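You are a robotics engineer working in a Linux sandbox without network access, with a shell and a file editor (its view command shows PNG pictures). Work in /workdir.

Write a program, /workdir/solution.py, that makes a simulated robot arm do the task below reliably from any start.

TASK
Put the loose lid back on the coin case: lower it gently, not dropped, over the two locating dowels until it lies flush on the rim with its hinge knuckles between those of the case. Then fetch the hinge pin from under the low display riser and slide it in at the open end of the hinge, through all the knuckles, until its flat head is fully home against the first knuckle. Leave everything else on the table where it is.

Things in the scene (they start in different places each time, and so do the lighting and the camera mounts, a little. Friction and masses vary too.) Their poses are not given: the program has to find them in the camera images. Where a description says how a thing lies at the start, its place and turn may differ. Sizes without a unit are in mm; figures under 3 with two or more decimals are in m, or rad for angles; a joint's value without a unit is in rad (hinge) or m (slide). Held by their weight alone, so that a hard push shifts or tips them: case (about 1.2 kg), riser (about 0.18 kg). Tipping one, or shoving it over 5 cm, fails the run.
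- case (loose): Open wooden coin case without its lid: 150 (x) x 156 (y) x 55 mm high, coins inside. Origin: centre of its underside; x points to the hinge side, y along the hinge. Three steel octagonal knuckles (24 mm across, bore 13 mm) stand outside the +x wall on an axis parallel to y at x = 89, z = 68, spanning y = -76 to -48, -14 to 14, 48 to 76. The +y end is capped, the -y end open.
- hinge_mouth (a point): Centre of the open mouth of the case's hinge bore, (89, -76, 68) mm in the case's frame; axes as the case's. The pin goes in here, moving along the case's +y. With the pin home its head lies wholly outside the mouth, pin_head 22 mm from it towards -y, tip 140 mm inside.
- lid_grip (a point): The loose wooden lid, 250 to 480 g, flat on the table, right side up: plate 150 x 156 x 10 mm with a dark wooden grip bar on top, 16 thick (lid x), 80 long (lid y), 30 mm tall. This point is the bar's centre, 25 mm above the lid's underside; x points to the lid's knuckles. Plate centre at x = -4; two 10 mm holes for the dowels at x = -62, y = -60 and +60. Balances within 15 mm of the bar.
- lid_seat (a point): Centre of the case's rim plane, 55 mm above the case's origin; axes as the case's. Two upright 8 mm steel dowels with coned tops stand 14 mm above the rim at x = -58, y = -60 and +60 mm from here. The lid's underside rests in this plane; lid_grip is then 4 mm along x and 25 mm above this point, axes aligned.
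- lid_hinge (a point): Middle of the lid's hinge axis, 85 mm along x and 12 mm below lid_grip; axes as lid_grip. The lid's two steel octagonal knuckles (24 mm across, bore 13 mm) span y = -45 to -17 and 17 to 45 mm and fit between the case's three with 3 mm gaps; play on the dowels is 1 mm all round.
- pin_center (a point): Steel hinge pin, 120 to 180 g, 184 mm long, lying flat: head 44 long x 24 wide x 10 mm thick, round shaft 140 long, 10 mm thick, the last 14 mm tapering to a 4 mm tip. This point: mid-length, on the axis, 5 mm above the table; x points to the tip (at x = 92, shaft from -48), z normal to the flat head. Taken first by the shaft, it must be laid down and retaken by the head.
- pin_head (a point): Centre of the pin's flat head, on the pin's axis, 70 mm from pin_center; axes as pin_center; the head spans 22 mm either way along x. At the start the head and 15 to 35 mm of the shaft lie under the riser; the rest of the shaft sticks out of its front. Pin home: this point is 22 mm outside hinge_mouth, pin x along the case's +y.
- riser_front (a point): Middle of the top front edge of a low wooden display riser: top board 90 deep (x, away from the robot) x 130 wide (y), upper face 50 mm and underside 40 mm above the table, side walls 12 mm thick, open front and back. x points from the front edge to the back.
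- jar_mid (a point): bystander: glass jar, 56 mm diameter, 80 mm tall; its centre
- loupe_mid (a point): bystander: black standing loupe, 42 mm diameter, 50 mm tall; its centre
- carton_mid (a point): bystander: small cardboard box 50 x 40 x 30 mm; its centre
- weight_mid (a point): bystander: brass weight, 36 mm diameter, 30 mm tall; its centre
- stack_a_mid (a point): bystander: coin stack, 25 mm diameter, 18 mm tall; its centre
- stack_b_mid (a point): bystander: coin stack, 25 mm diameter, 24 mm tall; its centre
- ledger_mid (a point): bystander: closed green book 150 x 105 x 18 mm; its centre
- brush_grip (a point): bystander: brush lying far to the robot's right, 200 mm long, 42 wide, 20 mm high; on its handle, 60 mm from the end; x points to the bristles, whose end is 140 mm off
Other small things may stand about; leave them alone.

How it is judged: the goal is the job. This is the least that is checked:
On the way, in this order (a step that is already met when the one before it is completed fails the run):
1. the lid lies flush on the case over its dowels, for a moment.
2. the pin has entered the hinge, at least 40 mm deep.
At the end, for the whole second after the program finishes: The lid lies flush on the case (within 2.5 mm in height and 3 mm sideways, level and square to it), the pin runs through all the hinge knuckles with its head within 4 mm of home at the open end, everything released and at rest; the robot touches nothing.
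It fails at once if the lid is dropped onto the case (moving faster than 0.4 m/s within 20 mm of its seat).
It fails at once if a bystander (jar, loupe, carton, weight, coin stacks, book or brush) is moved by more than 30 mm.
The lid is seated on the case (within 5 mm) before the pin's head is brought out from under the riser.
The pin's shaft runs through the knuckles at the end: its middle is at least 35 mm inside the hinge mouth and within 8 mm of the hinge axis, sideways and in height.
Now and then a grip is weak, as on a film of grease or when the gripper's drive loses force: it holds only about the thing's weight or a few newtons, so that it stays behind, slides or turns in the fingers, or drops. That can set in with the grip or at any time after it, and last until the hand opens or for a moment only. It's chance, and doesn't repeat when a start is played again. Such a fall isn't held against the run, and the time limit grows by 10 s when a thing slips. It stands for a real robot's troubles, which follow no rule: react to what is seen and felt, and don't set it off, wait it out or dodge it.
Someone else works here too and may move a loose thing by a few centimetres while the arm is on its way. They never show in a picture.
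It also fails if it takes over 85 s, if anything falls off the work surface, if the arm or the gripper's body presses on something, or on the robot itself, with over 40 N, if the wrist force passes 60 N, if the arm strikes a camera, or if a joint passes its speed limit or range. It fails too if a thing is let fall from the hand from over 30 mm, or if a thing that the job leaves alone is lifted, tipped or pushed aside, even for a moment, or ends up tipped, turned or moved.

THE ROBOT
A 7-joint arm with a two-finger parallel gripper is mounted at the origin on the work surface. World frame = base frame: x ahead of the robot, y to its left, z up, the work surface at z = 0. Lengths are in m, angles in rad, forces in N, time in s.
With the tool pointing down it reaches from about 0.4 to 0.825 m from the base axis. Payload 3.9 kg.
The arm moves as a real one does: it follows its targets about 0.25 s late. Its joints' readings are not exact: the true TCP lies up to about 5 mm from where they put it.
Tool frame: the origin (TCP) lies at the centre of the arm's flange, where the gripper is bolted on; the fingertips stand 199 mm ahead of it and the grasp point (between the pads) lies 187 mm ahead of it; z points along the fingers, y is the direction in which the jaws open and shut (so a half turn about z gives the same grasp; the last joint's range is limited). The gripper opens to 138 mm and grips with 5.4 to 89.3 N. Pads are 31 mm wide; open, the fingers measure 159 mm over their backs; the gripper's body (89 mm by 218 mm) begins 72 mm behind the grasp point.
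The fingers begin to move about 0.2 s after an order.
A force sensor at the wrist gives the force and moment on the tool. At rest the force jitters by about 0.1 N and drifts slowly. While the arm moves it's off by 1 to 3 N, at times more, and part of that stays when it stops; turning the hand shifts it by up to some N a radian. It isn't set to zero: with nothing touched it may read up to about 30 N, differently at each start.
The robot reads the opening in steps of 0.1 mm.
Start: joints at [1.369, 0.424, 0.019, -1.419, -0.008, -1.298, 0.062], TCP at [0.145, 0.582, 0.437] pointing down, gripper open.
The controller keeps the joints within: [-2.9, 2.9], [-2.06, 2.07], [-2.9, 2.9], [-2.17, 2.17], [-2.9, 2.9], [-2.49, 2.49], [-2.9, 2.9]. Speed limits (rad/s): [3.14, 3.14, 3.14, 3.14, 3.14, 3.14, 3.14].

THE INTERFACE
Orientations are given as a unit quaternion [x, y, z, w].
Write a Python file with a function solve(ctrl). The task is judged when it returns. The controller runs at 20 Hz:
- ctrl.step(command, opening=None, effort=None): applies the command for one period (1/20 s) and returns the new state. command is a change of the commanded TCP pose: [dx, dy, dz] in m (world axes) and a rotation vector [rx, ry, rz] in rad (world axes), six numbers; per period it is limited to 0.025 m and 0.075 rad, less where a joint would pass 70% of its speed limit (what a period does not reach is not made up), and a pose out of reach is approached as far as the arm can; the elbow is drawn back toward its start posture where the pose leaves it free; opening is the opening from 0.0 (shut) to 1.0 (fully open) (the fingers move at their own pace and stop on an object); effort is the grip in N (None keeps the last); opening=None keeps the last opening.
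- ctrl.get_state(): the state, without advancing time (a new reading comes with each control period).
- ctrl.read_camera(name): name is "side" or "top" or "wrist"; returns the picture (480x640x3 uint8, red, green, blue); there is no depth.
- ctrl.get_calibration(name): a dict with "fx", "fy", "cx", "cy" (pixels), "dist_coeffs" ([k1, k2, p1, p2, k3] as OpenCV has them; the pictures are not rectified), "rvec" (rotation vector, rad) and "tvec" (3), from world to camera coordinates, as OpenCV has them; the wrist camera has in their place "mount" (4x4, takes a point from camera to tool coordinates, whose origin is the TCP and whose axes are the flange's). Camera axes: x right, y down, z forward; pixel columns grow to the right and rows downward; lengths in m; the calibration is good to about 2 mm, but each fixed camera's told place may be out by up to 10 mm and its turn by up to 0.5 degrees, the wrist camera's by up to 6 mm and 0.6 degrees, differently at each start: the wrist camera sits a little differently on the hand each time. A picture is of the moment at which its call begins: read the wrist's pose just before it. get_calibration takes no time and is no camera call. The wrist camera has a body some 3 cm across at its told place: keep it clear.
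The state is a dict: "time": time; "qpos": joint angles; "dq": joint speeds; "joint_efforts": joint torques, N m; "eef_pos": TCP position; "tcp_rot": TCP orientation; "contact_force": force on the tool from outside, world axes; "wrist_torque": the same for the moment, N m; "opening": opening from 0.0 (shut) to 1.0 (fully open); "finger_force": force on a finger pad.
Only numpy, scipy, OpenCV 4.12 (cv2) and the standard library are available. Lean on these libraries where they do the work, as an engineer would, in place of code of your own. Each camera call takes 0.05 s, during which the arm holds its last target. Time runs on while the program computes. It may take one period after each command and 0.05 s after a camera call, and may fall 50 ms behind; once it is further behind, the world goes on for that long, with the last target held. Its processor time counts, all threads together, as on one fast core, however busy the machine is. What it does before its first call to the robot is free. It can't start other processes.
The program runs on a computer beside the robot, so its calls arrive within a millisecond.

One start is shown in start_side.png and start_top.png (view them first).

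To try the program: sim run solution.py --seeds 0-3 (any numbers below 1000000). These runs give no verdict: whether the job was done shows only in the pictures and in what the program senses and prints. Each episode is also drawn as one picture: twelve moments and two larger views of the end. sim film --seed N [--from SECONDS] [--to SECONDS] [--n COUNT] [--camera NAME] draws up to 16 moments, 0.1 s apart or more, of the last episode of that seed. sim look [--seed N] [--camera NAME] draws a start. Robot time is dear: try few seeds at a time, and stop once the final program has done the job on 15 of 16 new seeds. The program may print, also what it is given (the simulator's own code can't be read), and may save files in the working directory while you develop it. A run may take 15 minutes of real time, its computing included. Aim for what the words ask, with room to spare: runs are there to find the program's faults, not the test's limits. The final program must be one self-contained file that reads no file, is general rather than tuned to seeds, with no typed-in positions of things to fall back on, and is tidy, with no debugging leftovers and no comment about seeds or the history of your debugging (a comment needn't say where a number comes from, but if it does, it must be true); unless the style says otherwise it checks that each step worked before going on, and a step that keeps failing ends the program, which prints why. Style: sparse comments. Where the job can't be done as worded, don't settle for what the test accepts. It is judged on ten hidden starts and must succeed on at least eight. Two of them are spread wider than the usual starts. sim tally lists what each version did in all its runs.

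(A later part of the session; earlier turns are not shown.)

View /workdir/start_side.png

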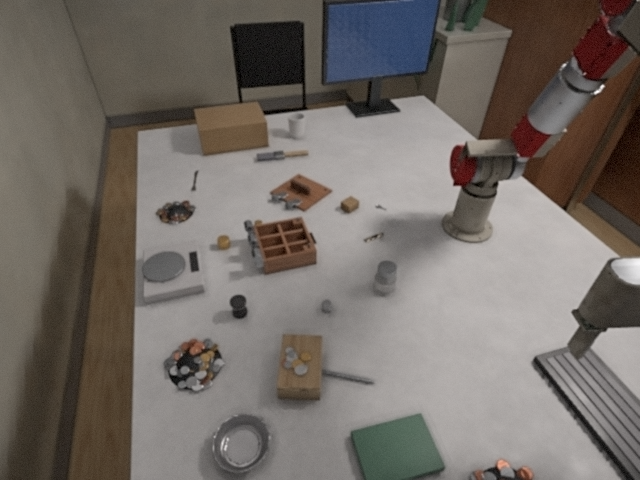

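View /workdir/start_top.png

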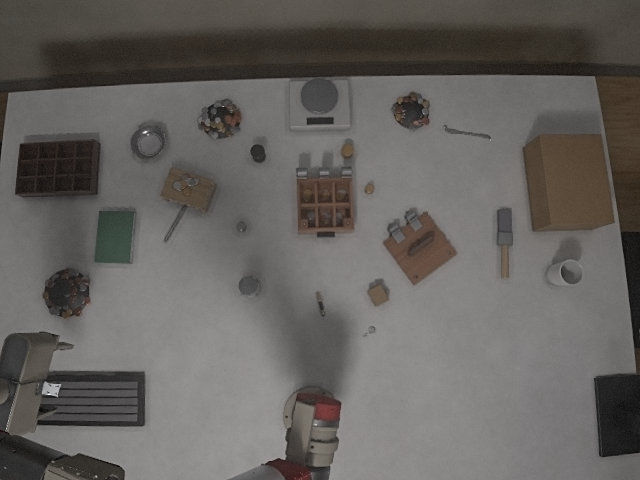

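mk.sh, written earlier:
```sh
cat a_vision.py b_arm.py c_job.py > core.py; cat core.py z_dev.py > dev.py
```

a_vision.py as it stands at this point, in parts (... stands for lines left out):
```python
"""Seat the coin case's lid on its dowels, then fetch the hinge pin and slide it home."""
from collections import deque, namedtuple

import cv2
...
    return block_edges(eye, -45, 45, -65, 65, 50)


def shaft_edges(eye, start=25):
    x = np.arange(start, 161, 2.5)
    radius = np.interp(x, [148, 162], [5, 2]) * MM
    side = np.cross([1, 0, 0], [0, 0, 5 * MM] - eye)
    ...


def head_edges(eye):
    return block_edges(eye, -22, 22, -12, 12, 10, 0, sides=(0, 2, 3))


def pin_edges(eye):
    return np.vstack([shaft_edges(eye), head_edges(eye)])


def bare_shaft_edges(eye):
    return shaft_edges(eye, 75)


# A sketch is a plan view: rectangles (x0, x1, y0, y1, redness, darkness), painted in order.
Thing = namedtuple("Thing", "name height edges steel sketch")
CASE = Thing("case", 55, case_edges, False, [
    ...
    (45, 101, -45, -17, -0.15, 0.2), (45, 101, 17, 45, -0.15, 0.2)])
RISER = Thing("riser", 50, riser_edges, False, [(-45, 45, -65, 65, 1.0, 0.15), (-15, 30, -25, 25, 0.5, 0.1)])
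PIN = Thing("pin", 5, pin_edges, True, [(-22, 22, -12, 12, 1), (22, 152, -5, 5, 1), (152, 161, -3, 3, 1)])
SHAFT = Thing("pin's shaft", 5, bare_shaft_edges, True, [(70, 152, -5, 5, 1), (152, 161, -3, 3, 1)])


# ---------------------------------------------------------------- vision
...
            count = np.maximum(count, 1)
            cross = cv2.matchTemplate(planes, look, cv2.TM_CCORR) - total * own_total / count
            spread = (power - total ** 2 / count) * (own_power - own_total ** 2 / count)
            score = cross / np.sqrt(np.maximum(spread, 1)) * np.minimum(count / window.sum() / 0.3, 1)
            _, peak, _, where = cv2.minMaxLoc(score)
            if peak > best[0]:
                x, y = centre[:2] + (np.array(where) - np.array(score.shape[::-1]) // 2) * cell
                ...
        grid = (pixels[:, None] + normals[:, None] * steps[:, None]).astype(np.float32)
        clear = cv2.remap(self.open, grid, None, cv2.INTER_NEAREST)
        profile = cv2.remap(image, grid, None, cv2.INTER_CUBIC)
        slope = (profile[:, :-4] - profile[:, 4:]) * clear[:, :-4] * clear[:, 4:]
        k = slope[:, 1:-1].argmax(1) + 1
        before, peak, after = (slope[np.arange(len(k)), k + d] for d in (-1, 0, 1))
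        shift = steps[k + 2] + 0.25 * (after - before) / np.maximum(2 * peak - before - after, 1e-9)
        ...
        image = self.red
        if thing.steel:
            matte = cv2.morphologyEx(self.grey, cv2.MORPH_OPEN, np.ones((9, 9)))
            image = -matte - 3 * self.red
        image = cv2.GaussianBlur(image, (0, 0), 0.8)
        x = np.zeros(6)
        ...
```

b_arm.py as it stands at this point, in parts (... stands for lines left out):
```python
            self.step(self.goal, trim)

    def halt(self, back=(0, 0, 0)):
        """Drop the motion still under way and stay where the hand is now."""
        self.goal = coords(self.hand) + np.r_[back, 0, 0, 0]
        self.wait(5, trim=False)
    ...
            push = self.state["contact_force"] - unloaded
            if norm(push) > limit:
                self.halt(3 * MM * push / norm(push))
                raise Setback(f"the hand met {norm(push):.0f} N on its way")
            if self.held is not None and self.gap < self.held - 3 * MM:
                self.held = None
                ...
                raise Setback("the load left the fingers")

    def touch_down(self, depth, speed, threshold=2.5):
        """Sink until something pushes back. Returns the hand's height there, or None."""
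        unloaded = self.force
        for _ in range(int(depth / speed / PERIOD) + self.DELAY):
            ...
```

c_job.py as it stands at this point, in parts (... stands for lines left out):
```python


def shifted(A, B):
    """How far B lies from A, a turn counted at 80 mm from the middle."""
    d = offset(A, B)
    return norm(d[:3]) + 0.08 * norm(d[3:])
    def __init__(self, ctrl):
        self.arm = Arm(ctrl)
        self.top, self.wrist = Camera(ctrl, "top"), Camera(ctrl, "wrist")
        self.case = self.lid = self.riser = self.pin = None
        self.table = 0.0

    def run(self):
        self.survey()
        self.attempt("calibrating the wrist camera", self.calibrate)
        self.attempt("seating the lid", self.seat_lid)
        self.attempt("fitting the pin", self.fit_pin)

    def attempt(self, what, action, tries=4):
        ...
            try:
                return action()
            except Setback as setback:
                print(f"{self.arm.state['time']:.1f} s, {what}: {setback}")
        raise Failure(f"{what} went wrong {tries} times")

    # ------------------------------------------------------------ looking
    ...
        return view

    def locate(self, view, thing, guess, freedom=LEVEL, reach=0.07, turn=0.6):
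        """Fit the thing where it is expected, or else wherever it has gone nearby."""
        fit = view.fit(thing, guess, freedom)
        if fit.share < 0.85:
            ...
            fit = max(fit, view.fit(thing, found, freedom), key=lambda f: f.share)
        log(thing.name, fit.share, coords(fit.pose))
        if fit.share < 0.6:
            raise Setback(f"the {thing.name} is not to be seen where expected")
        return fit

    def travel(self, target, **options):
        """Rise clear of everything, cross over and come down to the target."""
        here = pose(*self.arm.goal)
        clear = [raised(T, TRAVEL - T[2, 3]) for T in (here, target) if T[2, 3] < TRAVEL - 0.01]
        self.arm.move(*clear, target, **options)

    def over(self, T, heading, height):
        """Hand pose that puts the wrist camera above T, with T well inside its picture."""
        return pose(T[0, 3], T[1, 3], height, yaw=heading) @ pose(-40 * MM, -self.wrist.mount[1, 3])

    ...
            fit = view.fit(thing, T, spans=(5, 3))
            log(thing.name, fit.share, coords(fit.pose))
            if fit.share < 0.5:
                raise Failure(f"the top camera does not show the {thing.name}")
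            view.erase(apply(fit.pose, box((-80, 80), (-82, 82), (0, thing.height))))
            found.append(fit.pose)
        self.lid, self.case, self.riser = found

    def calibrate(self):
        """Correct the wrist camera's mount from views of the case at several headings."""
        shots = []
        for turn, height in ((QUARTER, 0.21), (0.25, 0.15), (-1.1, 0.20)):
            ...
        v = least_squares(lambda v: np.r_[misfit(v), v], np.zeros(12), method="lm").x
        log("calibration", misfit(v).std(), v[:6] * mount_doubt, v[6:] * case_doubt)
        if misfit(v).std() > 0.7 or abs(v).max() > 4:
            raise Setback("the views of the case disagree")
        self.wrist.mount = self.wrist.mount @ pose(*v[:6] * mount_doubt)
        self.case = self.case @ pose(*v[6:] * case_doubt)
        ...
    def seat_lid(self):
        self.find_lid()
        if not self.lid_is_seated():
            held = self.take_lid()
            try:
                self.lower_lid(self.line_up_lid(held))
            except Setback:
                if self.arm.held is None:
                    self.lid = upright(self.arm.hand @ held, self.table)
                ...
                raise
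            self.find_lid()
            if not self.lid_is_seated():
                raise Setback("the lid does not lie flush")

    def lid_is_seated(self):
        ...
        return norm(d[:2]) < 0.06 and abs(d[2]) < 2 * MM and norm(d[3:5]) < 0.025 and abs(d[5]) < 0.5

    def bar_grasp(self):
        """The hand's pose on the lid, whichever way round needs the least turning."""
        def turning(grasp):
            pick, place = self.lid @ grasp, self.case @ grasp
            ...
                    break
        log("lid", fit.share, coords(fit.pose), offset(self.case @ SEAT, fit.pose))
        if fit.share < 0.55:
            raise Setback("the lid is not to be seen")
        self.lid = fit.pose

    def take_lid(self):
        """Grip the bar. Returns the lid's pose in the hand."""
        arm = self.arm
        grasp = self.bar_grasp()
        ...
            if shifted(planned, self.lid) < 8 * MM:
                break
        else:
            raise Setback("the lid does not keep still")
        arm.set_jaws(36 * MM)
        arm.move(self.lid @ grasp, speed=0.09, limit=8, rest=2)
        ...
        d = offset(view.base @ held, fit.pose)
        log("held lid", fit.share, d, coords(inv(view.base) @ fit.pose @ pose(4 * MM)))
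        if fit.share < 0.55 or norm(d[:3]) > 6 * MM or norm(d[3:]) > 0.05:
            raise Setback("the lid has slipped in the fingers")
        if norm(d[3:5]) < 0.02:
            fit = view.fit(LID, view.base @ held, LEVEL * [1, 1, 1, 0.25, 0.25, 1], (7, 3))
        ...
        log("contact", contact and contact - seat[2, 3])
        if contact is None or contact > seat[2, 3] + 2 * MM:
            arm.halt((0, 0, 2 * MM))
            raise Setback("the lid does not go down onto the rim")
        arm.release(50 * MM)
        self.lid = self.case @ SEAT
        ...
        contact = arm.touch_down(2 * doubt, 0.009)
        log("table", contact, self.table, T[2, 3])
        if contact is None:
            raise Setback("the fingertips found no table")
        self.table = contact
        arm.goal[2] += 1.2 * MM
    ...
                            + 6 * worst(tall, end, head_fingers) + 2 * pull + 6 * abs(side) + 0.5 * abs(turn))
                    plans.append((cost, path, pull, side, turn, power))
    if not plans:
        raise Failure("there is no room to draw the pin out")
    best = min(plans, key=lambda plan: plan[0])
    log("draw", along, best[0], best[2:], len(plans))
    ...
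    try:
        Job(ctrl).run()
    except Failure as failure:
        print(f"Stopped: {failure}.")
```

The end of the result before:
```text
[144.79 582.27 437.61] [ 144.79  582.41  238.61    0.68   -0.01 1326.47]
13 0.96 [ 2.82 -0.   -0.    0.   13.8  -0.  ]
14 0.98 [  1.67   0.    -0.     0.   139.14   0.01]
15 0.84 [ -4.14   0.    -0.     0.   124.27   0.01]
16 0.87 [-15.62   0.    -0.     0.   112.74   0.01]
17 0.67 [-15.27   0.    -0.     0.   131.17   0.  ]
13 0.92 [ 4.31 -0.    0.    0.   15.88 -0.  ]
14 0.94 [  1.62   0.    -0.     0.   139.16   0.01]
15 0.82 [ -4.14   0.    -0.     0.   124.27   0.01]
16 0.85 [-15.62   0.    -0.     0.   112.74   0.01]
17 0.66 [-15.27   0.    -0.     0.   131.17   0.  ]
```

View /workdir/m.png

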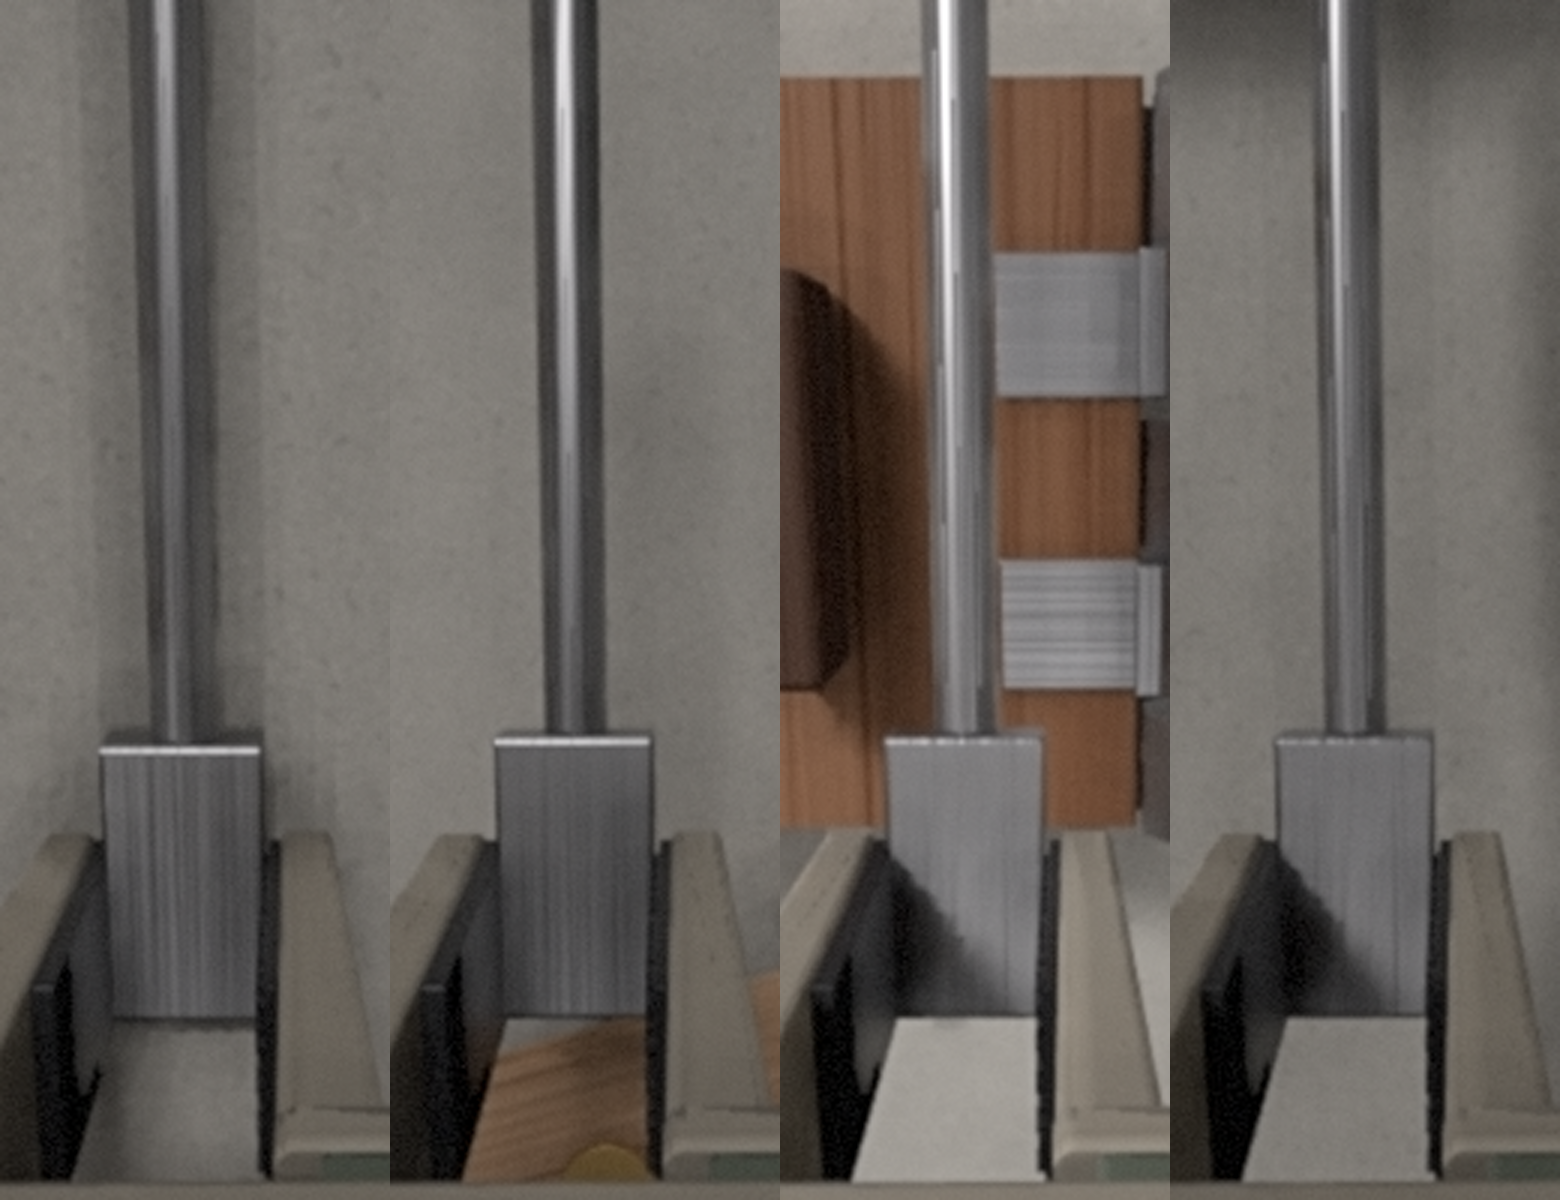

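```bash
cd /workdir; python3 - <<'E'
s=open('a_vision.py').read()
s=s.replace('''    return block_edges(eye, -22, 22, -12, 12, 10, 0, sides=(0, 2, 3))
''','''    rear = block_edges(eye, -22, 22, -12, 12, 10, 0, sides=[3])
    return np.vstack([block_edges(eye, -22, 22, -12, 12, 10, 0, sides=(0, 2, 3)), rear, rear])
''')
s=s.replace('''def shaft_edges(eye, start=25):
    x = np.arange(start, 161, 2.5)''','''def shaft_edges(eye):
    x = np.r_[25:148:3, 149:161]''')
s=s.replace('''def bare_shaft_edges(eye):
    return shaft_edges(eye, 75)


''','')
s=s.replace('''SHAFT = Thing("pin's shaft", 5, bare_shaft_edges, True, [(70, 152, -5, 5, 1), (152, 161, -3, 3, 1)])
''','''HEAD = PIN._replace(name="pin's head", edges=head_edges)

CASE_BLOCK = box((-87, 104), (-81, 81), (0, 70))
RISER_BLOCK = box((-47, 47), (-67, 67), (0, 50))
''')
s=s.replace('''np.minimum(count / window.sum() / 0.3, 1)
''','''np.interp(count / window.sum(), [0, 0.3, 1], [0, 0.8, 1])
''')
s=s.replace('''        slope = (profile[:, :-4] - profile[:, 4:]) * clear[:, :-4] * clear[:, 4:]
''','''        slope = profile[:, :-4] - profile[:, 4:]
        if thing.steel:  # mostly darker and bluer than what is behind it, but not always
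            slope = np.maximum(slope.sum(2), 0.5 * norm(slope, axis=2))
        slope = slope * clear[:, :-4] * clear[:, 4:]
''')
s=s.replace("image = -matte - 3 * self.red","image = cv2.merge([-matte, -3 * self.red])")
open('a_vision.py','w').write(s)
E
cat > b_arm.py <<'E'


# ---------------------------------------------------------------- arm

FAST, BRISK, TURN_RATE = 0.36, 0.15, 1.25
FULL_OPENING = 138 * MM
FIRM, LIGHT = 80.0, 5.4
MAX_HEADING = 2.6  # of the hand from the radial direction; the last joint ends soon after
START = pose(0.145, 0.582, 0.437, yaw=1.327) @ pose(tilt_x=np.pi)


def heading_margin(T):
    return MAX_HEADING - abs(wrap(np.arctan2(T[1, 0], T[0, 0]) - np.arctan2(T[1, 3], T[0, 3])))


class Arm:
    """Cartesian control of the hand frame; a goal is the six coords() of a pose."""

    LEAD, LAG = 1.5, 4  # periods: ordered ahead of the goal, and still behind it after that

    def __init__(self, ctrl):
        self.ctrl = ctrl
        self.state = ctrl.get_state()
        self.sent = self.hand @ inv(FLANGE_HAND)
        if abs(offset(START, self.sent)).max() < 0.02:  # the first reading is a little off the first target
            self.sent = START.copy()
        self.goals = deque([coords(self.sent @ FLANGE_HAND)] * 12, maxlen=12)
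        self.trim = np.zeros(6)
        self.wrenches = deque([self.wrench], maxlen=4)
        self.jaws = {}
        self.held = None  # the gap, while something is gripped
        self.weak_steps = 0

    @property
    def goal(self):
        return self.goals[-1]

    @property
    def hand(self):
        T = pose(*self.state["eef_pos"])
        T[:3, :3] = Rotation.from_quat(self.state["tcp_rot"]).as_matrix()
        return T @ FLANGE_HAND

    @property
    def gap(self):
        return self.state["opening"] * FULL_OPENING

    @property
    def wrench(self):
        return np.r_[self.state["contact_force"], self.state["wrist_torque"]]

    @property
    def mean_wrench(self):
        return np.mean(self.wrenches, axis=0)

    def step(self, goal, free=True):
        """One period. In slow free motion, what error remains in the readings is trimmed away."""
        flange = pose(*goal + self.LEAD * (goal - self.goal) + self.trim) @ inv(FLANGE_HAND)
        self.goals.append(goal)
        shift = flange[:3, 3] - self.sent[:3, 3]
        turn = Rotation.from_matrix(flange[:3, :3] @ self.sent[:3, :3].T).as_rotvec()
        share = 1 / max(1, norm(shift) / 0.0248, norm(turn) / 0.0745)
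        self.sent[:3, 3] += share * shift
        self.sent[:3, :3] = Rotation.from_rotvec(share * turn).as_matrix() @ self.sent[:3, :3]
        self.state = self.ctrl.step(share * np.r_[shift, turn], **self.jaws)
        self.jaws = {}
        self.wrenches.append(self.wrench)
        self.weak_steps = self.weak_steps + 1 if self.held and self.state["finger_force"] < FIRM / 2 else 0

        if free and norm(goal - self.goals[0]) < 0.015:
            error = self.goals[-self.LAG] - coords(self.hand)
            self.trim += 0.02 * np.r_[error[:5], wrap(error[5])]
        if self.held and self.gap < self.held - 3 * MM:
            self.held = None
            self.halt()
            raise Setback("the load has left the fingers")

    def wait(self, steps, free=True):
        for _ in range(steps):
            self.step(self.goal, free)

    def halt(self, back=(0, 0, 0)):
        """Drop the motion still under way and stay where the hand is now."""
        here = coords(self.hand) + np.r_[back, 0, 0, 0]
        self.goals.append(here)
        self.wait(6, free=False)

    def settle(self):
        for _ in range(20):
            error = offset(pose(*self.goal), self.hand)
            if norm(error[:2]) < 0.7 * MM and abs(error[2]) < 1.5 * MM and norm(error[3:]) < 0.005:
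                return
            self.wait(1)

    def move(self, *targets, speed=FAST, limit=18.0, rest=4, heed_grip=True):
        """Go through the targets with rounded corners; stop on a bump or a failing grip."""
        path = [self.goal]
        for target in targets:
            end = coords(target)
            way = end - path[-1]
            steps = int(max(norm(way[:3]) / speed, norm(way[3:]) / TURN_RATE) / PERIOD) + 1
            path.extend(np.linspace(path[-1], end, steps + 1)[1:])
        n = 4 + round(6 * speed / FAST)
        window = np.hanning(n + 2)[1:-1]
        padded = np.pad(path, ((n - 2, n - 1 + rest), (0, 0)), mode="edge")
        unloaded = self.mean_wrench
        for goal in np.lib.stride_tricks.sliding_window_view(padded, n, axis=0) @ (window / window.sum()):
            self.step(goal)
            push = (self.wrench - unloaded)[:3]
            if norm(push) > limit:
                self.halt(3 * MM * push / norm(push))
                raise Setback(f"the hand met {norm(push):.0f} N on its way")
            if heed_grip and self.weak_steps > 2:
                self.halt()
                raise Setback("the grip has gone weak")

    def touch_down(self, depth, speed, threshold=2.5):
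        """Sink until something pushes back. Returns the hand's height there, or None."""
        unloaded = self.mean_wrench
        for _ in range(int(depth / speed / PERIOD) + 1):
            self.step(self.goal - [0, 0, speed * PERIOD, 0, 0, 0])
            if self.wrench[2] - unloaded[2] > threshold:
                self.set_height(self.hand[2, 3])
                return self.goal[2]
        return None

    def set_height(self, z):
        self.goals.append(np.r_[self.goal[:2], z, self.goal[3:]])

    def set_jaws(self, gap, effort=FIRM):
        self.jaws = {"opening": min(gap / FULL_OPENING, 1.0), "effort": effort}

    def grip(self, width):
        self.set_jaws(0)
        gaps = []
        while len(gaps) < 9 or (gaps[-3] - gaps[-1] > 0.15 * MM and len(gaps) < 30):
            self.wait(1, free=False)
            gaps.append(self.gap)
        if abs(self.gap - width) > 2.5 * MM:
            self.release(width + 16 * MM)
            raise Setback(f"the fingers closed to {gaps[-1] / MM:.1f} mm instead of {width / MM:.0f}")
        self.held = self.gap

    def release(self, gap):
        self.held = None
        self.set_jaws(gap)
        self.wait(8, free=False)
E
cat > c_job.py <<'E'


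# ---------------------------------------------------------------- room around the pin

class Ground:
    """Hazard maps of the table around a lying pin: 0 is bare, 1 clutter, 3 the riser."""

    CELL, HALF = 2 * MM, 0.3
    PIN_RIM = np.vstack([box((-22, 0, 22), (-12, 12), [0]), box(range(32, 163, 13), (-5, 5), [0])])
    SHAFT_FINGERS = box((-16, 0, 16), (-24, -12, 12, 24), [0])
    HEAD_FINGERS = box((-22, -4, 14, 26), (-31, -15, 15, 31), [0])

    def __init__(self, view, pin, riser, case):
        self.pin, self.centre = pin, (pin @ pose(0.1))[:2, 3]
        self.bar = np.c_[apply(case, box([4], (-40, 0, 40), [0])), np.ones(3)].T
        level = np.where(view.open, view.clutter(), 0.15).astype(np.float32)
        for known in (apply(pin, box((-26, 26), (-17, 17), (0, 10))), apply(pin, box((22, 168), (-9, 9), (0, 10))),
                      apply(riser, box((-52, 52), (-70, 70), (0, 50)))):
            cv2.fillConvexPoly(level, view.outline(known), 0)
        ground = view.plan(level + 1, self.centre, self.HALF, self.CELL, pin[2, 3] + 5 * MM) - 1
        ground[ground < -0.01] = 0.15

        def hazard(*spans):
            image = ground.copy()
            for block in [apply(case, CASE_BLOCK), *(apply(riser, box((-45, 45), ys, [0])) for ys in spans)]:
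                cv2.fillConvexPoly(image, cv2.convexHull(self.cells(block)), 3)
            return cv2.GaussianBlur(cv2.dilate(image, np.ones((5, 5))), (0, 0), 2.5)
        self.low, self.tall = hazard((53, 65), (-65, -53)), hazard((-65, 65))

    def cells(self, points):
        cells = np.round((points[..., :2] - self.centre + self.HALF) / self.CELL)
        return np.clip(cells, 0, 2 * self.HALF / self.CELL - 1).astype(np.int32)

    def worst(self, image, poses, points):
        cells = self.cells(np.swapaxes(poses @ np.c_[points, np.ones(len(points))].T, -1, -2))
        return image[cells[..., 1], cells[..., 0]].max(-1)

    def hand_hazard(self, hands, fingers):
        """Of the fingers on the table, and of the gripper's body, which is lower than the lid's bar."""
        bar = abs(inv(hands) @ self.bar)
        struck = ((bar[..., 0, :] < 58 * MM) & (bar[..., 1, :] < 118 * MM)).any(-1)
        out_of_reach = abs(norm(hands[..., :2, 3], axis=-1) - 0.62) > 0.197
        return self.worst(self.tall, hands, fingers) + 3 * struck + 3 * out_of_reach

    def head_hazard(self, pin):
        """Of taking the pin by its head and lifting it, were it to lie so."""
        return (max(self.hand_hazard(pin, self.HEAD_FINGERS), self.worst(self.tall, pin, self.PIN_RIM))
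                + 3 * (heading_margin(pin) < 0))

    def plan_draw(self):
        """Where to grip the shaft, and the pin's poses on a low path to a place with room at its head."""
        along = min(np.arange(45, 121, 5) * MM,
                    key=lambda x: self.hand_hazard(self.pin @ pose(x), self.SHAFT_FINGERS) + 4 * x)
        phase = np.linspace(0, 1, 11)[1:]
        best_cost, best_path = np.inf, None
        for pull, side, turn in sorted(product(np.arange(0, 131, 10) * MM, np.arange(-45, 46, 15) * MM,
                                               np.arange(-1.05, 1.06, 0.15)), key=self.effort):
            cost = self.effort((pull, side, turn))
            if cost > best_cost:
                break
            end = self.pin @ pose(pull, side, yaw=turn)
            hazard = self.head_hazard(end)
            if hazard > 1.05 or heading_margin(end) < 0.08:
                continue
            for power in (1, 0.4, 2.5):
                path = np.array([self.pin @ pose(pull * s, side * s, yaw=turn * s ** power) for s in phase])
                total = (cost + 6 * hazard + self.worst(self.low, path, self.PIN_RIM).sum()
                         + self.hand_hazard(path @ pose(along), self.SHAFT_FINGERS).sum())
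                if total < best_cost:
                    best_cost, best_path = total, path
                    info = pull, side, turn, power, hazard
        if best_path is None:
            raise Setback("there is no room to draw the pin out")
        log("draw", along, best_cost, info)
        return along, best_path

    @staticmethod
    def effort(move):
        return np.abs(move) @ [2, 6, 0.5]


# ---------------------------------------------------------------- the job

TRAVEL = 0.125  # fingertips above the jar and the seated lid's bar
SEAT = pose(z=55 * MM)
PIN_HOME = pose(89 * MM, -98 * MM, 63 * MM, yaw=np.pi / 2)
SHAFT_LENGTH = 140 * MM
QUARTER = np.pi / 2


def raised(T, height):
    return pose(z=height) @ T


def upright(T, z):
    return pose(T[0, 3], T[1, 3], z, yaw=coords(T)[5])


def shifted(A, B):
    """How far B lies from A, a turn counted at 80 mm from the middle."""
    d = offset(A, B)
    return norm(d[:3]) + 0.08 * norm(d[3:])


def log(*a):
    pass


class Job:
    def __init__(self, ctrl):
        self.arm = Arm(ctrl)
        self.top, self.wrist = Camera(ctrl, "top"), Camera(ctrl, "wrist")
        self.case = self.lid = self.riser = self.pin = None
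        self.table = 0.0  # its height as the camera sees it
        self.felt_table = None  # and as the fingertips last met it
        self.pin_in_hinge = False

    def run(self):
        self.survey()
        self.attempt("calibrating the wrist camera", self.calibrate)
        self.attempt("seating the lid", self.seat_lid)
        self.attempt("fitting the pin", self.fit_pin, 5)
        log("trim", self.arm.trim)

    def attempt(self, what, action, tries=4):
        for _ in range(tries):
            try:
                return action()
            except Setback as setback:
                print(f"{self.arm.state['time']:.1f} s, {what}: {setback}")
        raise Failure(f"{what} went wrong {tries} times")

    # ------------------------------------------------------------ looking

    def look(self):
        arm = self.arm
        arm.state = arm.ctrl.get_state()
        view = self.wrist.shoot(arm.hand)
        view.open[378:] = 0
        half = arm.gap / 2 / MM
        for side in (-1, 1):
            view.hide(apply(view.base, box((-18, 17), (side * (half - 1), side * (half + 14)), (-3, 100))))
        return view

    def locate(self, view, thing, guess, freedom=LEVEL, reach=0.07, turn=0.6):
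        """Fit the thing where it is expected, or else wherever it has gone nearby."""
        fit = view.fit(thing, guess, freedom)
        if fit.share < 0.85:
            yaws = coords(guess)[5] + np.arange(-turn, turn + 0.01, 0.15)
            found, _ = view.search(thing, guess[:2, 3], reach, yaws, guess[2, 3])
            fit = max(fit, view.fit(thing, found, freedom), key=lambda f: f.share)
        log(thing.name, fit.share, coords(fit.pose))
        if fit.share < 0.6:
            raise Setback(f"the {thing.name} is not to be seen where expected")
        return fit

    def travel(self, target, height=TRAVEL, **options):
        """Rise clear of everything, cross over and come down to the target."""
        here = pose(*self.arm.goal)
        clear = [raised(T, height - T[2, 3]) for T in (here, target) if T[2, 3] < height - 0.01]
        self.arm.move(*clear, target, **options)

    def over(self, T, heading, height):
        """Hand pose that puts the wrist camera above T, with T well inside its picture."""
        return pose(T[0, 3], T[1, 3], height, yaw=heading) @ pose(-40 * MM, -self.wrist.mount[1, 3])

    def survey(self):
        view = self.top.shoot()
        found = []
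        for thing, turn in ((LID, 180), (CASE, 60), (RISER, 60)):
            T, _ = view.search(thing, np.array([0.58, 0]), (0.27, 0.58), np.radians(np.arange(-turn, turn + 1, 12)))
            fit = view.fit(thing, T, spans=(5, 3))
            log(thing.name, fit.share, coords(fit.pose))
            if fit.share < 0.5:
                raise Failure(f"the top camera does not show the {thing.name}")
            view.erase(apply(fit.pose, box((-80, 80), (-82, 82), (0, thing.height))))
            found.append(fit.pose)
        self.lid, self.case, self.riser = found
        self.pin = self.riser @ pose(2 * MM, yaw=np.pi)

    def calibrate(self):
        """Correct the wrist camera's mount from views of the case at several headings."""
        shots = []
        for turn, height in ((QUARTER, 0.21), (0.25, 0.15), (-1.1, 0.20)):
            self.travel(self.over(self.case, coords(self.case)[5] + turn, height))
            view = self.look()
            fit = self.locate(view, CASE, self.case)
            shots.append((view, fit))
            self.case = upright(fit.pose, 0)

        mount_doubt = np.array([3, 3, 3, 5, 5, 5]) * MM
        case_doubt = np.array([100, 100, 2.5, 4, 4, 500]) * MM

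        def misfit(v):
            mount, case = self.wrist.mount @ pose(*v[:6] * mount_doubt), self.case @ pose(*v[6:] * case_doubt)
            return np.concatenate([((view.project(apply(case, fit.points), view.base @ mount) - fit.pixels)
                                    * fit.normals).sum(1) for view, fit in shots])
        v = least_squares(lambda v: np.r_[misfit(v), v], np.zeros(12), method="lm").x
        log("calibration", misfit(v).std(), v[:6] * mount_doubt, v[6:] * case_doubt)
        if misfit(v).std() > 0.7 or abs(v).max() > 4:
            raise Setback("the views of the case disagree")
        self.wrist.mount = self.wrist.mount @ pose(*v[:6] * mount_doubt)
        self.case = self.case @ pose(*v[6:] * case_doubt)
        self.table = self.case[2, 3]

    # ------------------------------------------------------------ the lid

    def seat_lid(self):
        self.find_lid()
        if self.lid_is_seated():
            return
        held = self.take_lid()
        try:
            self.place_lid(held)
        except Setback:
            if self.arm.held:
                self.put_lid_back(held)
            else:
                self.lid = upright(self.arm.hand @ held, self.table)
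            raise
        self.find_lid()
        if not self.lid_is_seated():
            raise Setback("the lid does not lie flush")

    def lid_is_seated(self):
        """Level at the rim's height it must be on the dowels, even if the case has been nudged."""
        d = offset(self.case @ SEAT, self.lid)
        return norm(d[:2]) < 0.06 and abs(d[2]) < 2 * MM and norm(d[3:5]) < 0.035 and abs(d[5]) < 0.5

    def bar_grasp(self):
        """The hand's pose on the lid, whichever way round needs the least turning."""
        def turning(grasp):
            pick, place = self.lid @ grasp, self.case @ grasp
            yaws = [self.arm.goal[5], coords(pick)[5], coords(place)[5]]
            return abs(np.diff(yaws)).sum() + 100 * (heading_margin(pick) < 0.15)
        return min((pose(4 * MM, 0, 18 * MM, yaw=yaw) for yaw in (QUARTER, -QUARTER)), key=turning)

    def find_lid(self):
        self.arm.set_jaws(FULL_OPENING)
        heading = coords(self.lid @ self.bar_grasp())[5]
        self.travel(self.over(self.lid, heading, max(self.lid[2, 3] + 0.09, TRAVEL)))
        fit = self.look().fit(LID, self.lid, ANY_WAY)
        if fit.share < 0.85:
            self.travel(self.over(self.lid, heading, 0.24))
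            view = self.look()
            for z in (0, 0.03, 0.06):
                found, _ = view.search(LID, self.lid[:2, 3], 0.14, np.radians(np.arange(0, 360, 12)), self.table + z)
                fit = max(fit, view.fit(LID, found, ANY_WAY, (16, 12, 7, 3)), key=lambda f: f.share)
                if fit.share > 0.85:
                    break
        log("lid", fit.share, coords(fit.pose), offset(self.case @ SEAT, fit.pose))
        if fit.share < 0.55:
            raise Setback("the lid is not to be seen")
        self.lid = fit.pose

    def take_lid(self):
        """Grip the bar. Returns the lid's pose in the hand."""
        arm = self.arm
        grasp = self.bar_grasp()
        for _ in range(4):
            if norm(coords(self.lid)[3:5]) < 0.03:
                self.lid = upright(self.lid, self.lid[2, 3])
            above = self.lid @ pose(z=34 * MM) @ grasp
            arm.set_jaws(60 * MM)
            if abs(arm.goal[5] - coords(above)[5]) > 0.5 or norm(arm.goal[:2] - above[:2, 3]) > 0.07:
                self.travel(above)
            else:
                arm.move(above, speed=0.25)
            planned, self.lid = self.lid, self.locate(self.look(), LID, self.lid, LEVEL).pose
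            if shifted(planned, self.lid) < 8 * MM:
                break
        else:
            raise Setback("the lid does not keep still")
        arm.set_jaws(36 * MM)
        arm.move(self.lid @ grasp, speed=0.07, limit=8, rest=2)
        arm.grip(16 * MM)
        return inv(arm.hand) @ self.lid

    def held_lid(self, view, held):
        fit = view.fit(LID, view.base @ held, ANY_WAY)
        d = offset(view.base @ held, fit.pose)
        if fit.share < 0.55 or norm(d[:3]) > 6 * MM or norm(d[3:]) > 0.05:
            raise Setback("the lid has slipped in the fingers")
        if norm(d[3:5]) < 0.02:
            fit = view.fit(LID, view.base @ held, LEVEL, (7, 3))
        log("held lid", fit.share, d, offset(view.base, fit.pose @ pose(4 * MM)))
        return inv(view.base) @ fit.pose

    def place_lid(self, held):
        arm = self.arm
        carry = 0.135
        for _ in range(3):
            arm.move(upright(arm.hand @ held, self.table + carry) @ inv(held), speed=0.25, rest=2)
            held = self.held_lid(self.look(), held)
            for _ in range(4):
                arm.move(raised(self.case, carry) @ inv(held) @ pose(-55 * MM), speed=0.3)
                view = self.look()
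                held = self.held_lid(view, held)
                view.hide(apply(view.base @ held, box((-77, 77), (-80, 80), (0, 10))))
                for y in (-47, 15):
                    view.hide(apply(view.base @ held, box((70, 104), (y, y + 32), (0, 27))))
                planned, self.case = self.case, self.locate(view, CASE, self.case, ON_TABLE).pose
                if shifted(planned, self.case) < 8 * MM:
                    break
            if self.lower_lid(self.case @ SEAT @ inv(held)):
                return
        raise Setback("the lid does not go down onto the rim")

    def lower_lid(self, seat):
        """Lower the hand to the seat, and let go if that is where the lid meets the case."""
        arm = self.arm
        arm.move(raised(seat, 60 * MM), raised(seat, 29 * MM), speed=BRISK)
        arm.settle()
        log("settled", offset(seat, arm.hand))
        contact = arm.touch_down(25 * MM, 0.018, 4)
        if contact is None:
            contact = arm.touch_down(9 * MM, 0.008)
        log("contact", contact and contact - seat[2, 3], offset(seat, arm.hand))
        if contact is None or contact > seat[2, 3] + 2 * MM:
            return False
        arm.release(50 * MM)
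        self.lid = self.case @ SEAT
        arm.move(raised(seat, 30 * MM), speed=BRISK, rest=0)
        return True

    def put_lid_back(self, held):
        """Set a badly held lid down on the table where it was first taken."""
        arm = self.arm
        self.lid = self.lid_start
        place = self.lid @ inv(held)
        self.travel(raised(place, 55 * MM), 0.16, speed=0.2, heed_grip=False)
        arm.touch_down(60 * MM, 0.018)
        arm.held = None
        arm.set_jaws(0, LIGHT)
        arm.wait(6, free=False)
        arm.touch_down(max(arm.goal[2] - place[2, 3] - 8 * MM, 0), 0.025, 8)
        arm.release(45 * MM)

    # ------------------------------------------------------------ the pin

    def fit_pin(self):
        if self.pin_in_hinge:
            held, x = self.retake_head()
        else:
            held, x = self.fetch_pin(), -SHAFT_LENGTH - 22 * MM
        try:
            if not self.pin_in_hinge:
                self.bring_pin(held, x)
            self.insert_pin(held, x)
        except Setback:
            if not self.pin_in_hinge:
                self.put_pin_back(held)
            raise
        self.check_pin()

    def fetch_pin(self):
        """Get the pin gripped by its head. Returns its pose in the hand."""
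        arm = self.arm
        ground = self.find_pin(wide=True)
        if ground.head_hazard(self.pin) > 0.5:
            self.draw_pin(*ground.plan_draw())
            ground = self.find_pin(wide=False)
            if ground.head_hazard(self.pin) > 1.3:
                raise Setback("the pin's head has not come free")
        self.reach_to_table(pose(-4 * MM), 40 * MM)
        arm.grip(24 * MM)
        return inv(arm.hand) @ upright(arm.hand @ pose(offset(arm.hand, self.pin)[0]), self.felt_table)

    def pin_view(self):
        view = self.look()
        view.hide(apply(self.case, CASE_BLOCK))
        riser = view.fit(RISER, self.riser, LEVEL)
        if riser.share > 0.8 and len(riser.points) > 60:
            self.riser = riser.pose
        view.hide(apply(self.riser, RISER_BLOCK))
        return view

    def spot_pin(self, view, reach, turn):
        middle = (self.pin @ pose(70 * MM))[:2, 3]
        yaws = coords(self.pin)[5] + np.arange(-turn, turn + 0.01, 0.06)
        found, score = view.search(PIN, middle, reach, yaws, self.table)
        fit = view.fit(PIN, found, spans=(5, 3, 3))
        log("pin", score, fit.share, coords(fit.pose), offset(self.pin, fit.pose))
        if score < 0.5 or fit.share < 0.55:
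            return False
        self.pin = fit.pose
        return True

    def find_pin(self, wide):
        """Look for the pin: widely and from the side of its tip, or closely from behind its head."""
        arm = self.arm
        if arm.goal[2] < 0.08:
            arm.move(upright(pose(*arm.goal), 0.09), speed=0.25, rest=0)
        arm.set_jaws(FULL_OPENING)
        if wide:
            above = self.pin @ pose(0.12, yaw=np.pi)
            if heading_margin(above) < heading_margin(self.pin) - 1:
                above = self.pin @ pose(0.07)
            self.travel(upright(above, 0.25))
            if self.riser_in_view():
                self.riser = self.locate(self.look(), RISER, self.riser).pose
        else:
            self.travel(upright(self.pin @ pose(45 * MM), TRAVEL))
        view = self.pin_view()
        if not (self.spot_pin(view, 0.07, 0.48) or self.spot_pin(view, 0.17, np.pi)):
            raise Setback("the pin is not to be seen")
        return Ground(view, self.pin, self.riser, self.case)

    def riser_in_view(self):
        x, y = offset(self.arm.hand, self.riser)[:2]
        return 0 < x < 0.14 and abs(y) < 0.15

    def reach_to_table(self, grasp, gap):
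        """Put the fingers astride the pin, feel for the table and stop just above it."""
        arm = self.arm
        for _ in range(4):
            above = upright(self.pin @ grasp, 0.10)
            if arm.goal[2] < TRAVEL + 0.01 and norm(offset(pose(*arm.goal), above)[[0, 1, 5]]) < 0.07:
                break
            self.travel(above)
            if not self.spot_pin(self.pin_view(), 0.05, 0.3):
                raise Setback("the pin is not to be seen")
        T = self.pin @ grasp
        floor, doubt = (self.table, 8 * MM) if self.felt_table is None else (self.felt_table, 4 * MM)
        arm.set_jaws(gap)
        arm.move(upright(T, 0.075), upright(T, 0.016), speed=BRISK, limit=8, rest=2)
        arm.move(upright(T, floor + doubt), speed=0.03, limit=5, rest=0)
        contact = arm.touch_down(2 * doubt, 0.009)
        log("table", contact, self.table, offset(upright(T, contact or 0), arm.hand))
        if contact is None:
            raise Setback("the fingertips found no table")
        self.felt_table = contact
        arm.set_height(contact + 1.0 * MM)

    def draw_pin(self, along, path):
        arm = self.arm
        planned = self.pin
        grasp = pose(along, yaw=np.pi)
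        self.reach_to_table(grasp, 26 * MM)
        if shifted(planned, self.pin) > 10 * MM:
            raise Setback("the pin has been moved")
        arm.grip(10 * MM)
        z = arm.goal[2]
        try:
            arm.move(*(upright(T @ grasp, z + 2 * MM) for T in [self.pin, *path]), speed=0.12, rest=1)
            arm.move(upright(pose(*arm.goal), z + 0.5 * MM), speed=0.02, rest=2)
            self.pin = path[-1]
        finally:
            arm.release(26 * MM)

    def check_droop(self, view, held, limit):
        fit = view.fit(PIN, view.base @ held, np.array([1e-5, 1e-5, 1e-5, 1e-5, 0.2, 1e-5]), (7, 4, 3))
        droop = offset(view.base @ held, fit.pose)[4]
        log("droop", fit.share, droop)
        if fit.share < 0.4 or abs(droop) > limit:
            raise Setback("the pin has slipped in the fingers")

    def locate_hinge(self, view):
        """The closed case shows only its lid, so follow that."""
        lid = self.locate(view, LID, self.lid, ON_TABLE).pose
        log("lid moved", offset(self.lid, lid))
        self.case, self.lid = lid @ inv(self.lid) @ self.case, lid

    def pin_home(self):
        return upright(self.case @ PIN_HOME, self.felt_table + PIN_HOME[2, 3])

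    def bring_pin(self, held, x):
        """Carry the pin over the case for a last look at it, then onto the hinge's axis."""
        arm = self.arm
        arm.move(raised(arm.hand, 35 * MM), speed=BRISK, rest=3)
        self.check_droop(self.look(), held, 0.09)
        for _ in range(3):
            planned = self.lid
            self.travel(upright(self.lid @ pose(45 * MM, -60 * MM, yaw=QUARTER), 0.155), 0.14, speed=0.3)
            view = self.look()
            self.check_droop(view, held, 0.09)
            view.hide(apply(view.base @ held, box((-24, 165), (-8, 8), (0, 10))))
            self.locate_hinge(view)
            if shifted(planned, self.lid) < 10 * MM:
                break
        start = self.pin_home() @ pose(x - 6 * MM) @ inv(held)
        arm.move(raised(start, 0.055), start, speed=0.25)
        arm.settle()
        self.check_droop(self.look(), held, 0.06)

    def slide_pin(self, line, held, x, end):
        """Push the pin along the line, yielding to side loads. Returns the line and how far it got."""
        arm = self.arm
        unloaded = arm.mean_wrench
        speed = 0.01
        while x < end:
            x += speed * PERIOD
            arm.step(coords(line @ pose(x) @ inv(held)), free=x < -SHAFT_LENGTH)
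            reached = offset(line, arm.hand @ held)[0]
            depth = SHAFT_LENGTH + reached
            if depth < -8 * MM:
                unloaded += 0.3 * (arm.mean_wrench - unloaded)
            load = arm.mean_wrench - unloaded
            pivot = pose(22 * MM + max(depth, 0) / 2, 0, 5 * MM)
            lever = (line @ pivot)[:3, 3] - arm.state["eef_pos"]
            force, moment = load[:3] @ line[:3, :3], (load[3:] - np.cross(lever, load[:3])) @ line[:3, :3]
            log("push", offset(self.pin_home(), arm.hand @ held), force, moment, load[3:] @ line[:3, :3])
            if -force[0] > (1.3 if depth < 25 * MM else 2.5) or norm(force) > 15:
                arm.halt(-line[:3, 0] * MM)
                return line, reached
            give = np.clip(force - np.clip(force, -0.6, 0.6), -3, 3) * MM * PERIOD
            line = line @ pose(0, give[1], give[2])
            wanted = 0.02 if depth < 25 * MM else 0.035 if x < -10 * MM else 0.008
            speed += np.clip(wanted - speed, -0.01, 0.004)
        arm.wait(4, free=False)
        return line, offset(line, arm.hand @ held)[0]

    def insert_pin(self, held, x):
        arm = self.arm
        line = self.pin_home()
        for _ in range(4):
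            line, x = self.slide_pin(line, held, offset(line, pose(*arm.goal) @ held)[0], 1.5 * MM)
            log("slid", x)
            if x + SHAFT_LENGTH < 25 * MM:
                arm.move(line @ pose(-SHAFT_LENGTH - 15 * MM) @ inv(held), speed=0.06, heed_grip=False)
                raise Setback("the pin's tip does not enter the hinge")
            self.pin_in_hinge = True
            self.look()
            if x > -2 * MM:
                break
        self.pin = line @ pose(x)
        arm.release(34 * MM)

    def check_pin(self):
        arm = self.arm
        arm.move(upright(arm.hand, 0.11), speed=0.25, rest=0)
        arm.set_jaws(FULL_OPENING)
        arm.move(upright(self.lid @ pose(70 * MM, -70 * MM, yaw=QUARTER), 0.16))
        view = self.look()
        self.locate_hinge(view)
        home = self.case @ PIN_HOME
        fit = view.fit(HEAD, home, np.array([0.05, 0.002, 1e-4, 1e-3, 1e-3, 0.01]), (12, 5, 3))
        log("head", fit.share, offset(home, fit.pose))

    def put_pin_back(self, held):
        """Lay a badly held pin where it was taken: on an arc about its tip's place, whatever its droop."""
        arm = self.arm
        if not arm.held:
            self.pin = upright(arm.hand @ held, self.table)
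            return
        place = upright(self.pin, self.felt_table + 2 * MM) @ inv(held)
        length = 162 * MM
        arc = [place @ pose(length * (1 - np.cos(a)), 0, length * np.sin(a)) for a in np.arange(1.2, 0.05, -0.1)]
        if norm(arm.goal[:2] - place[:2, 3]) > 0.02:
            self.travel(arc[0], 0.2, speed=0.25, rest=0, heed_grip=False)
            arm.move(*arc, speed=0.12, rest=0, heed_grip=False)
        arm.move(raised(place, 12 * MM), speed=0.05, rest=2, heed_grip=False)
        arm.touch_down(14 * MM, 0.015, 9)
        arm.release(44 * MM)


def solve(ctrl):
    try:
        Job(ctrl).run()
    except Failure as failure:
        print(f"Stopped: {failure}.")
E
sed -i 's/^from collections import deque, namedtuple/from collections import deque, namedtuple\nfrom itertools import product/' a_vision.py
sed -i 's/^LEVEL = .*/LEVEL = np.array([0.05, 0.05, 5e-3, 1.5e-3, 1.5e-3, 0.5])/' a_vision.py
python3 - <<'E'
s=open('/workdir/c_job.py').read()
s=s.replace('''        held = self.take_lid()
        try:''','''        held = self.take_lid()
        if self.lid_start is None:
            self.lid_start = self.lid
        try:''').replace("self.case = self.lid = self.riser","self.case = self.lid = self.lid_start = self.riser")
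open('/workdir/c_job.py','w').write(s)
E
sh mk.sh; time sim run dev.py --seeds 0-1
```

```text
seed 0: ran (64.39 s, 1.14 s of it while the program computed)
  peaks (forces smoothed over 0.04 s; joint_speed as a share of its limit): {'wrist_N': 10.22, 'joint_speed': 0.41}
  printed:
    0.0 #0 lid 1 [498.7 -378.3 0.0 -0.0 0.0 -323.0]
    0.0 #0 case 1 [559.1 -62.0 0.0 -0.0 -0.0 -199.3]
    0.0 #0 riser 1 [622.9 237.0 0.0 0.0 0.0 -671.2]
    3.3 #1 case 1 [552.2 -63.0 2.4 0.0 0.1 -183.9]
    5.1 #2 case 1 [548.9 -59.6 2.2 0.5 0.1 -183.2]
    6.9 #3 case 1 [551.4 -54.3 2.5 0.2 -0.3 -183.4]
    6.9 #3 calibration 0.1834 [-3.1 -3.0 0.4 5.0 7.6 4.4] [2.4 -3.9 0.9 0.2 -2.5 -3.1]
    8.5 #4 lid 1 [497.9 -376.1 0.1 -0.5 -4.2 -314.3] [4.6 -322.2 -55.7 0.0 -1.6 -127.9]
    9.5 #5 lid 1 [497.8 -376.2 0.2 -0.1 -0.2 -314.5]
    11.8 #6 held lid 0.9919 [-0.2 -0.1 -0.4 -3.7 2.1 -0.4] [0.1 -0.1 -17.8 2.5 -1.1 1570.9]
    13.7 #7 held lid 0.7177 [0.0 -0.1 -0.1 -4.1 2.7 0.4] [0.2 -0.1 -17.8 2.4 -1.4 1570.9]
    13.7 #7 case 1 [552.7 -58.7 0.9 -0.2 -2.5 -186.6]
    15.0 #7 settled [0.3 0.6 30.0 1.2 2.3 -0.7]
    17.1 #7 contact 0.0003204 [0.0 0.6 0.3 1.8 0.0 0.1]
    18.9 #8 lid 0.9852 [553.5 -58.9 55.7 1.9 -13.2 -186.0] [0.9 -0.1 -0.2 4.1 -10.0 0.6]
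    20.6 #9 riser 1 [612.8 241.5 -0.7 -0.0 0.0 -654.6]
    20.6 #10 pin 0.8188 1 [614.6 259.8 0.9 0.0 0.0 2643.1] [22.7 -12.7 0.9 0.0 -0.0 172.8]
    20.6 #10 draw 0.075 1.336 0.09 -0.03 -0.75 0.4 0.03842
    22.3 #11 pin 0.8388 0.9011 [614.3 260.3 0.9 0.0 0.0 2645.6] [0.5 -0.3 0.0 -0.0 -0.0 2.5]
    24.8 #11 table 0.0007061 0.0008718 [0.1 -0.9 0.0 -1.2 0.3 -0.4]
    31.6 #12 pin 0.9036 0.8608 [551.0 325.4 0.9 0.0 -0.0 1891.2] [-3.9 0.2 0.0 -0.0 -0.0 -1.9]
    34.1 #12 table 0.0007259 0.0008718 [5.8 1.2 0.0 0.8 -3.1 8.2]
    35.2 #13 droop 0.3953 -0.05589
    37.4 s, fitting the pin: the pin has slipped in the fingers
    41.4 #14 pin 0.9046 0.962 [553.1 318.2 0.9 -0.0 -0.0 1901.4] [-7.6 0.2 -0.0 0.0 0.0 10.2]
    44.9 #15 pin 0.8899 0.7778 [555.5 318.8 0.9 0.0 0.0 1915.7] [-0.2 -2.4 0.0 0.0 -0.0 14.3]
    47.0 #15 table 0.0007559 0.0008718 [-0.8 0.7 0.0 1.1 0.6 -0.7]
    48.1 #16 droop 0.4045 -0.03357
    50.6 #17 droop 0.6292 -0.05166
    50.6 #17 lid 0.9869 [553.7 -59.3 56.4 2.1 -13.2 -186.1]
    50.6 #17 lid moved [0.3 -0.3 0.7 0.1 0.0 -0.1]
    53.1 #18 droop 0.6966 -0.03543
    60.2 #18 slid -0.002738
    61.1 #19 slid 0.0004017
    63.0 #21 lid 1 [553.0 -56.7 56.4 2.1 -13.2 -154.4]
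    63.0 #21 lid moved [-1.1 2.4 -0.0 0.0 -0.0 31.7]
    63.0 #21 head 0.9808 [0.1 -1.1 -0.0 -0.0 0.0 27.4]
    63.0 #21 trim [0.4 -1.1 0.2 -1.0 -0.7 -0.2]
    d/run_4_904.pkl end 62.9833
seed 1: ran (80.8 s, 1.1 s of it while the program computed)
  peaks (forces smoothed over 0.04 s; joint_speed as a share of its limit): {'wrist_N': 8.58, 'joint_speed': 0.41}
  printed:
    0.0 #0 lid 1 [471.7 -468.1 -0.0 -0.0 -0.0 674.3]
    0.0 #0 case 1 [568.5 119.5 0.0 0.0 -0.0 181.8]
    0.0 #0 riser 1 [532.8 387.2 -0.0 -0.0 0.0 374.0]
    3.0 #1 case 1 [575.3 107.0 1.2 0.2 -0.0 188.5]
    4.8 #2 case 1 [574.0 113.9 1.1 0.3 0.3 188.5]
    6.6 #3 case 1 [580.2 117.3 1.0 -0.0 -0.0 188.6]
    6.6 #3 calibration 0.2073 [2.8 -2.7 -0.2 3.4 4.9 -0.7] [-2.1 -5.4 0.4 0.5 -0.8 1.5]
    10.0 #5 lid 1 [485.9 -482.2 -0.3 1.0 -7.1 683.2] [-203.8 -565.6 -55.3 -0.9 -6.3 493.0]
    11.4 #6 lid 0.9754 [485.4 -482.6 0.2 0.1 -0.0 681.4]
    13.7 #7 held lid 1 [-3.6 -0.2 -0.1 -1.6 8.8 -1.9] [-0.6 0.2 -18.8 -0.2 0.2 1575.2]
    16.6 #8 held lid 0.7339 [-0.2 -0.2 -0.1 -4.6 4.3 0.8] [-0.5 -0.0 -18.8 -0.4 -0.3 1575.7]
    16.6 #8 case 1 [579.0 111.3 0.4 0.6 -0.7 189.0]
    18.0 #8 settled [0.4 0.5 29.7 0.4 2.1 -1.4]
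    20.0 #8 contact 0.0006792 [0.5 0.8 0.7 2.0 0.0 0.5]
    21.8 #9 lid 0.995 [579.9 111.2 55.6 7.3 -10.2 189.1] [1.0 -0.3 0.2 4.7 -10.5 0.1]
    23.9 #10 riser 1 [540.6 380.7 -2.7 -0.0 -0.0 377.8]
    23.9 #11 pin 0.7407 0.6897 [549.0 366.7 0.4 -0.0 0.0 3352.8] [-5.7 25.0 0.4 -0.0 -0.0 -162.8]
    23.9 #11 draw 0.085 1.003 0.11 -0.045 -0.3 0.4 0.009744
    25.5 #12 pin 0.7794 0.5952 [548.8 363.4 0.4 -0.0 0.0 3340.6] [0.9 3.2 0.0 -0.0 -0.0 -12.2]
    28.1 #12 table 0.0006046 0.0003993 [-0.1 -0.2 0.0 -0.1 0.3 -0.1]
    35.2 #13 pin 0.928 0.962 [441.0 386.7 0.4 -0.0 -0.0 3059.5] [-9.0 0.1 -0.0 0.0 0.0 6.8]
    37.8 #13 table 0.0006604 0.0003993 [1.3 1.0 0.0 2.2 -1.4 -0.9]
    38.9 #14 droop 0.9773 0.0421
    41.2 #15 droop 0.8161 0.01981
    41.2 #15 lid 1 [579.6 111.2 55.6 7.2 -10.6 189.5]
    41.2 #15 lid moved [-0.4 0.1 -0.0 -0.1 -0.4 0.4]
    43.9 #16 droop 0.8295 0.0424
    45.9 #16 slid -0.1425
    53.7 s, fitting the pin: the pin's tip does not enter the hinge
    57.7 #17 pin 0.8866 0.8987 [441.7 387.8 0.4 -0.0 0.0 3068.2] [-0.6 -1.2 0.0 0.0 -0.0 8.7]
    61.1 #18 pin 0.8875 1 [440.8 386.9 0.4 -0.0 -0.0 3066.4] [0.8 1.0 -0.0 -0.0 0.0 -1.8]
    63.2 #18 table 0.0006805 0.0003993 [-1.0 1.7 0.0 0.9 -0.3 -2.8]
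    64.3 #19 droop 0.8023 -0.03946
    66.7 #20 droop 0.7349 -0.0871
    66.7 #20 lid 0.9936 [579.1 112.8 55.6 7.1 -10.8 218.5]
    66.7 #20 lid moved [-0.2 1.6 -0.0 -0.1 -0.2 28.9]
    69.4 #21 droop 0.7907 -0.03792
    76.6 #21 slid -0.002976
    77.5 #22 slid 0.0007347
    79.4 #24 lid 1 [576.8 115.7 55.8 7.1 -11.0 266.1]
    79.4 #24 lid moved [-1.6 3.4 0.2 -0.1 -0.2 47.7]
    79.4 #24 head 0.9808 [-2.0 -0.3 0.0 -0.0 0.0 -39.0]
    79.4 #24 trim [0.6 -0.8 0.1 -0.8 -0.8 -0.1]
    d/run_5_904.pkl end 79.4
seed 0 drawn, picture: /workdir/pics/film_6_0.png
seed 1 drawn, picture: /workdir/pics/film_6_1.png
2 run

real	1m22.981s
user	0m0.026s
sys	0m0.007s
```

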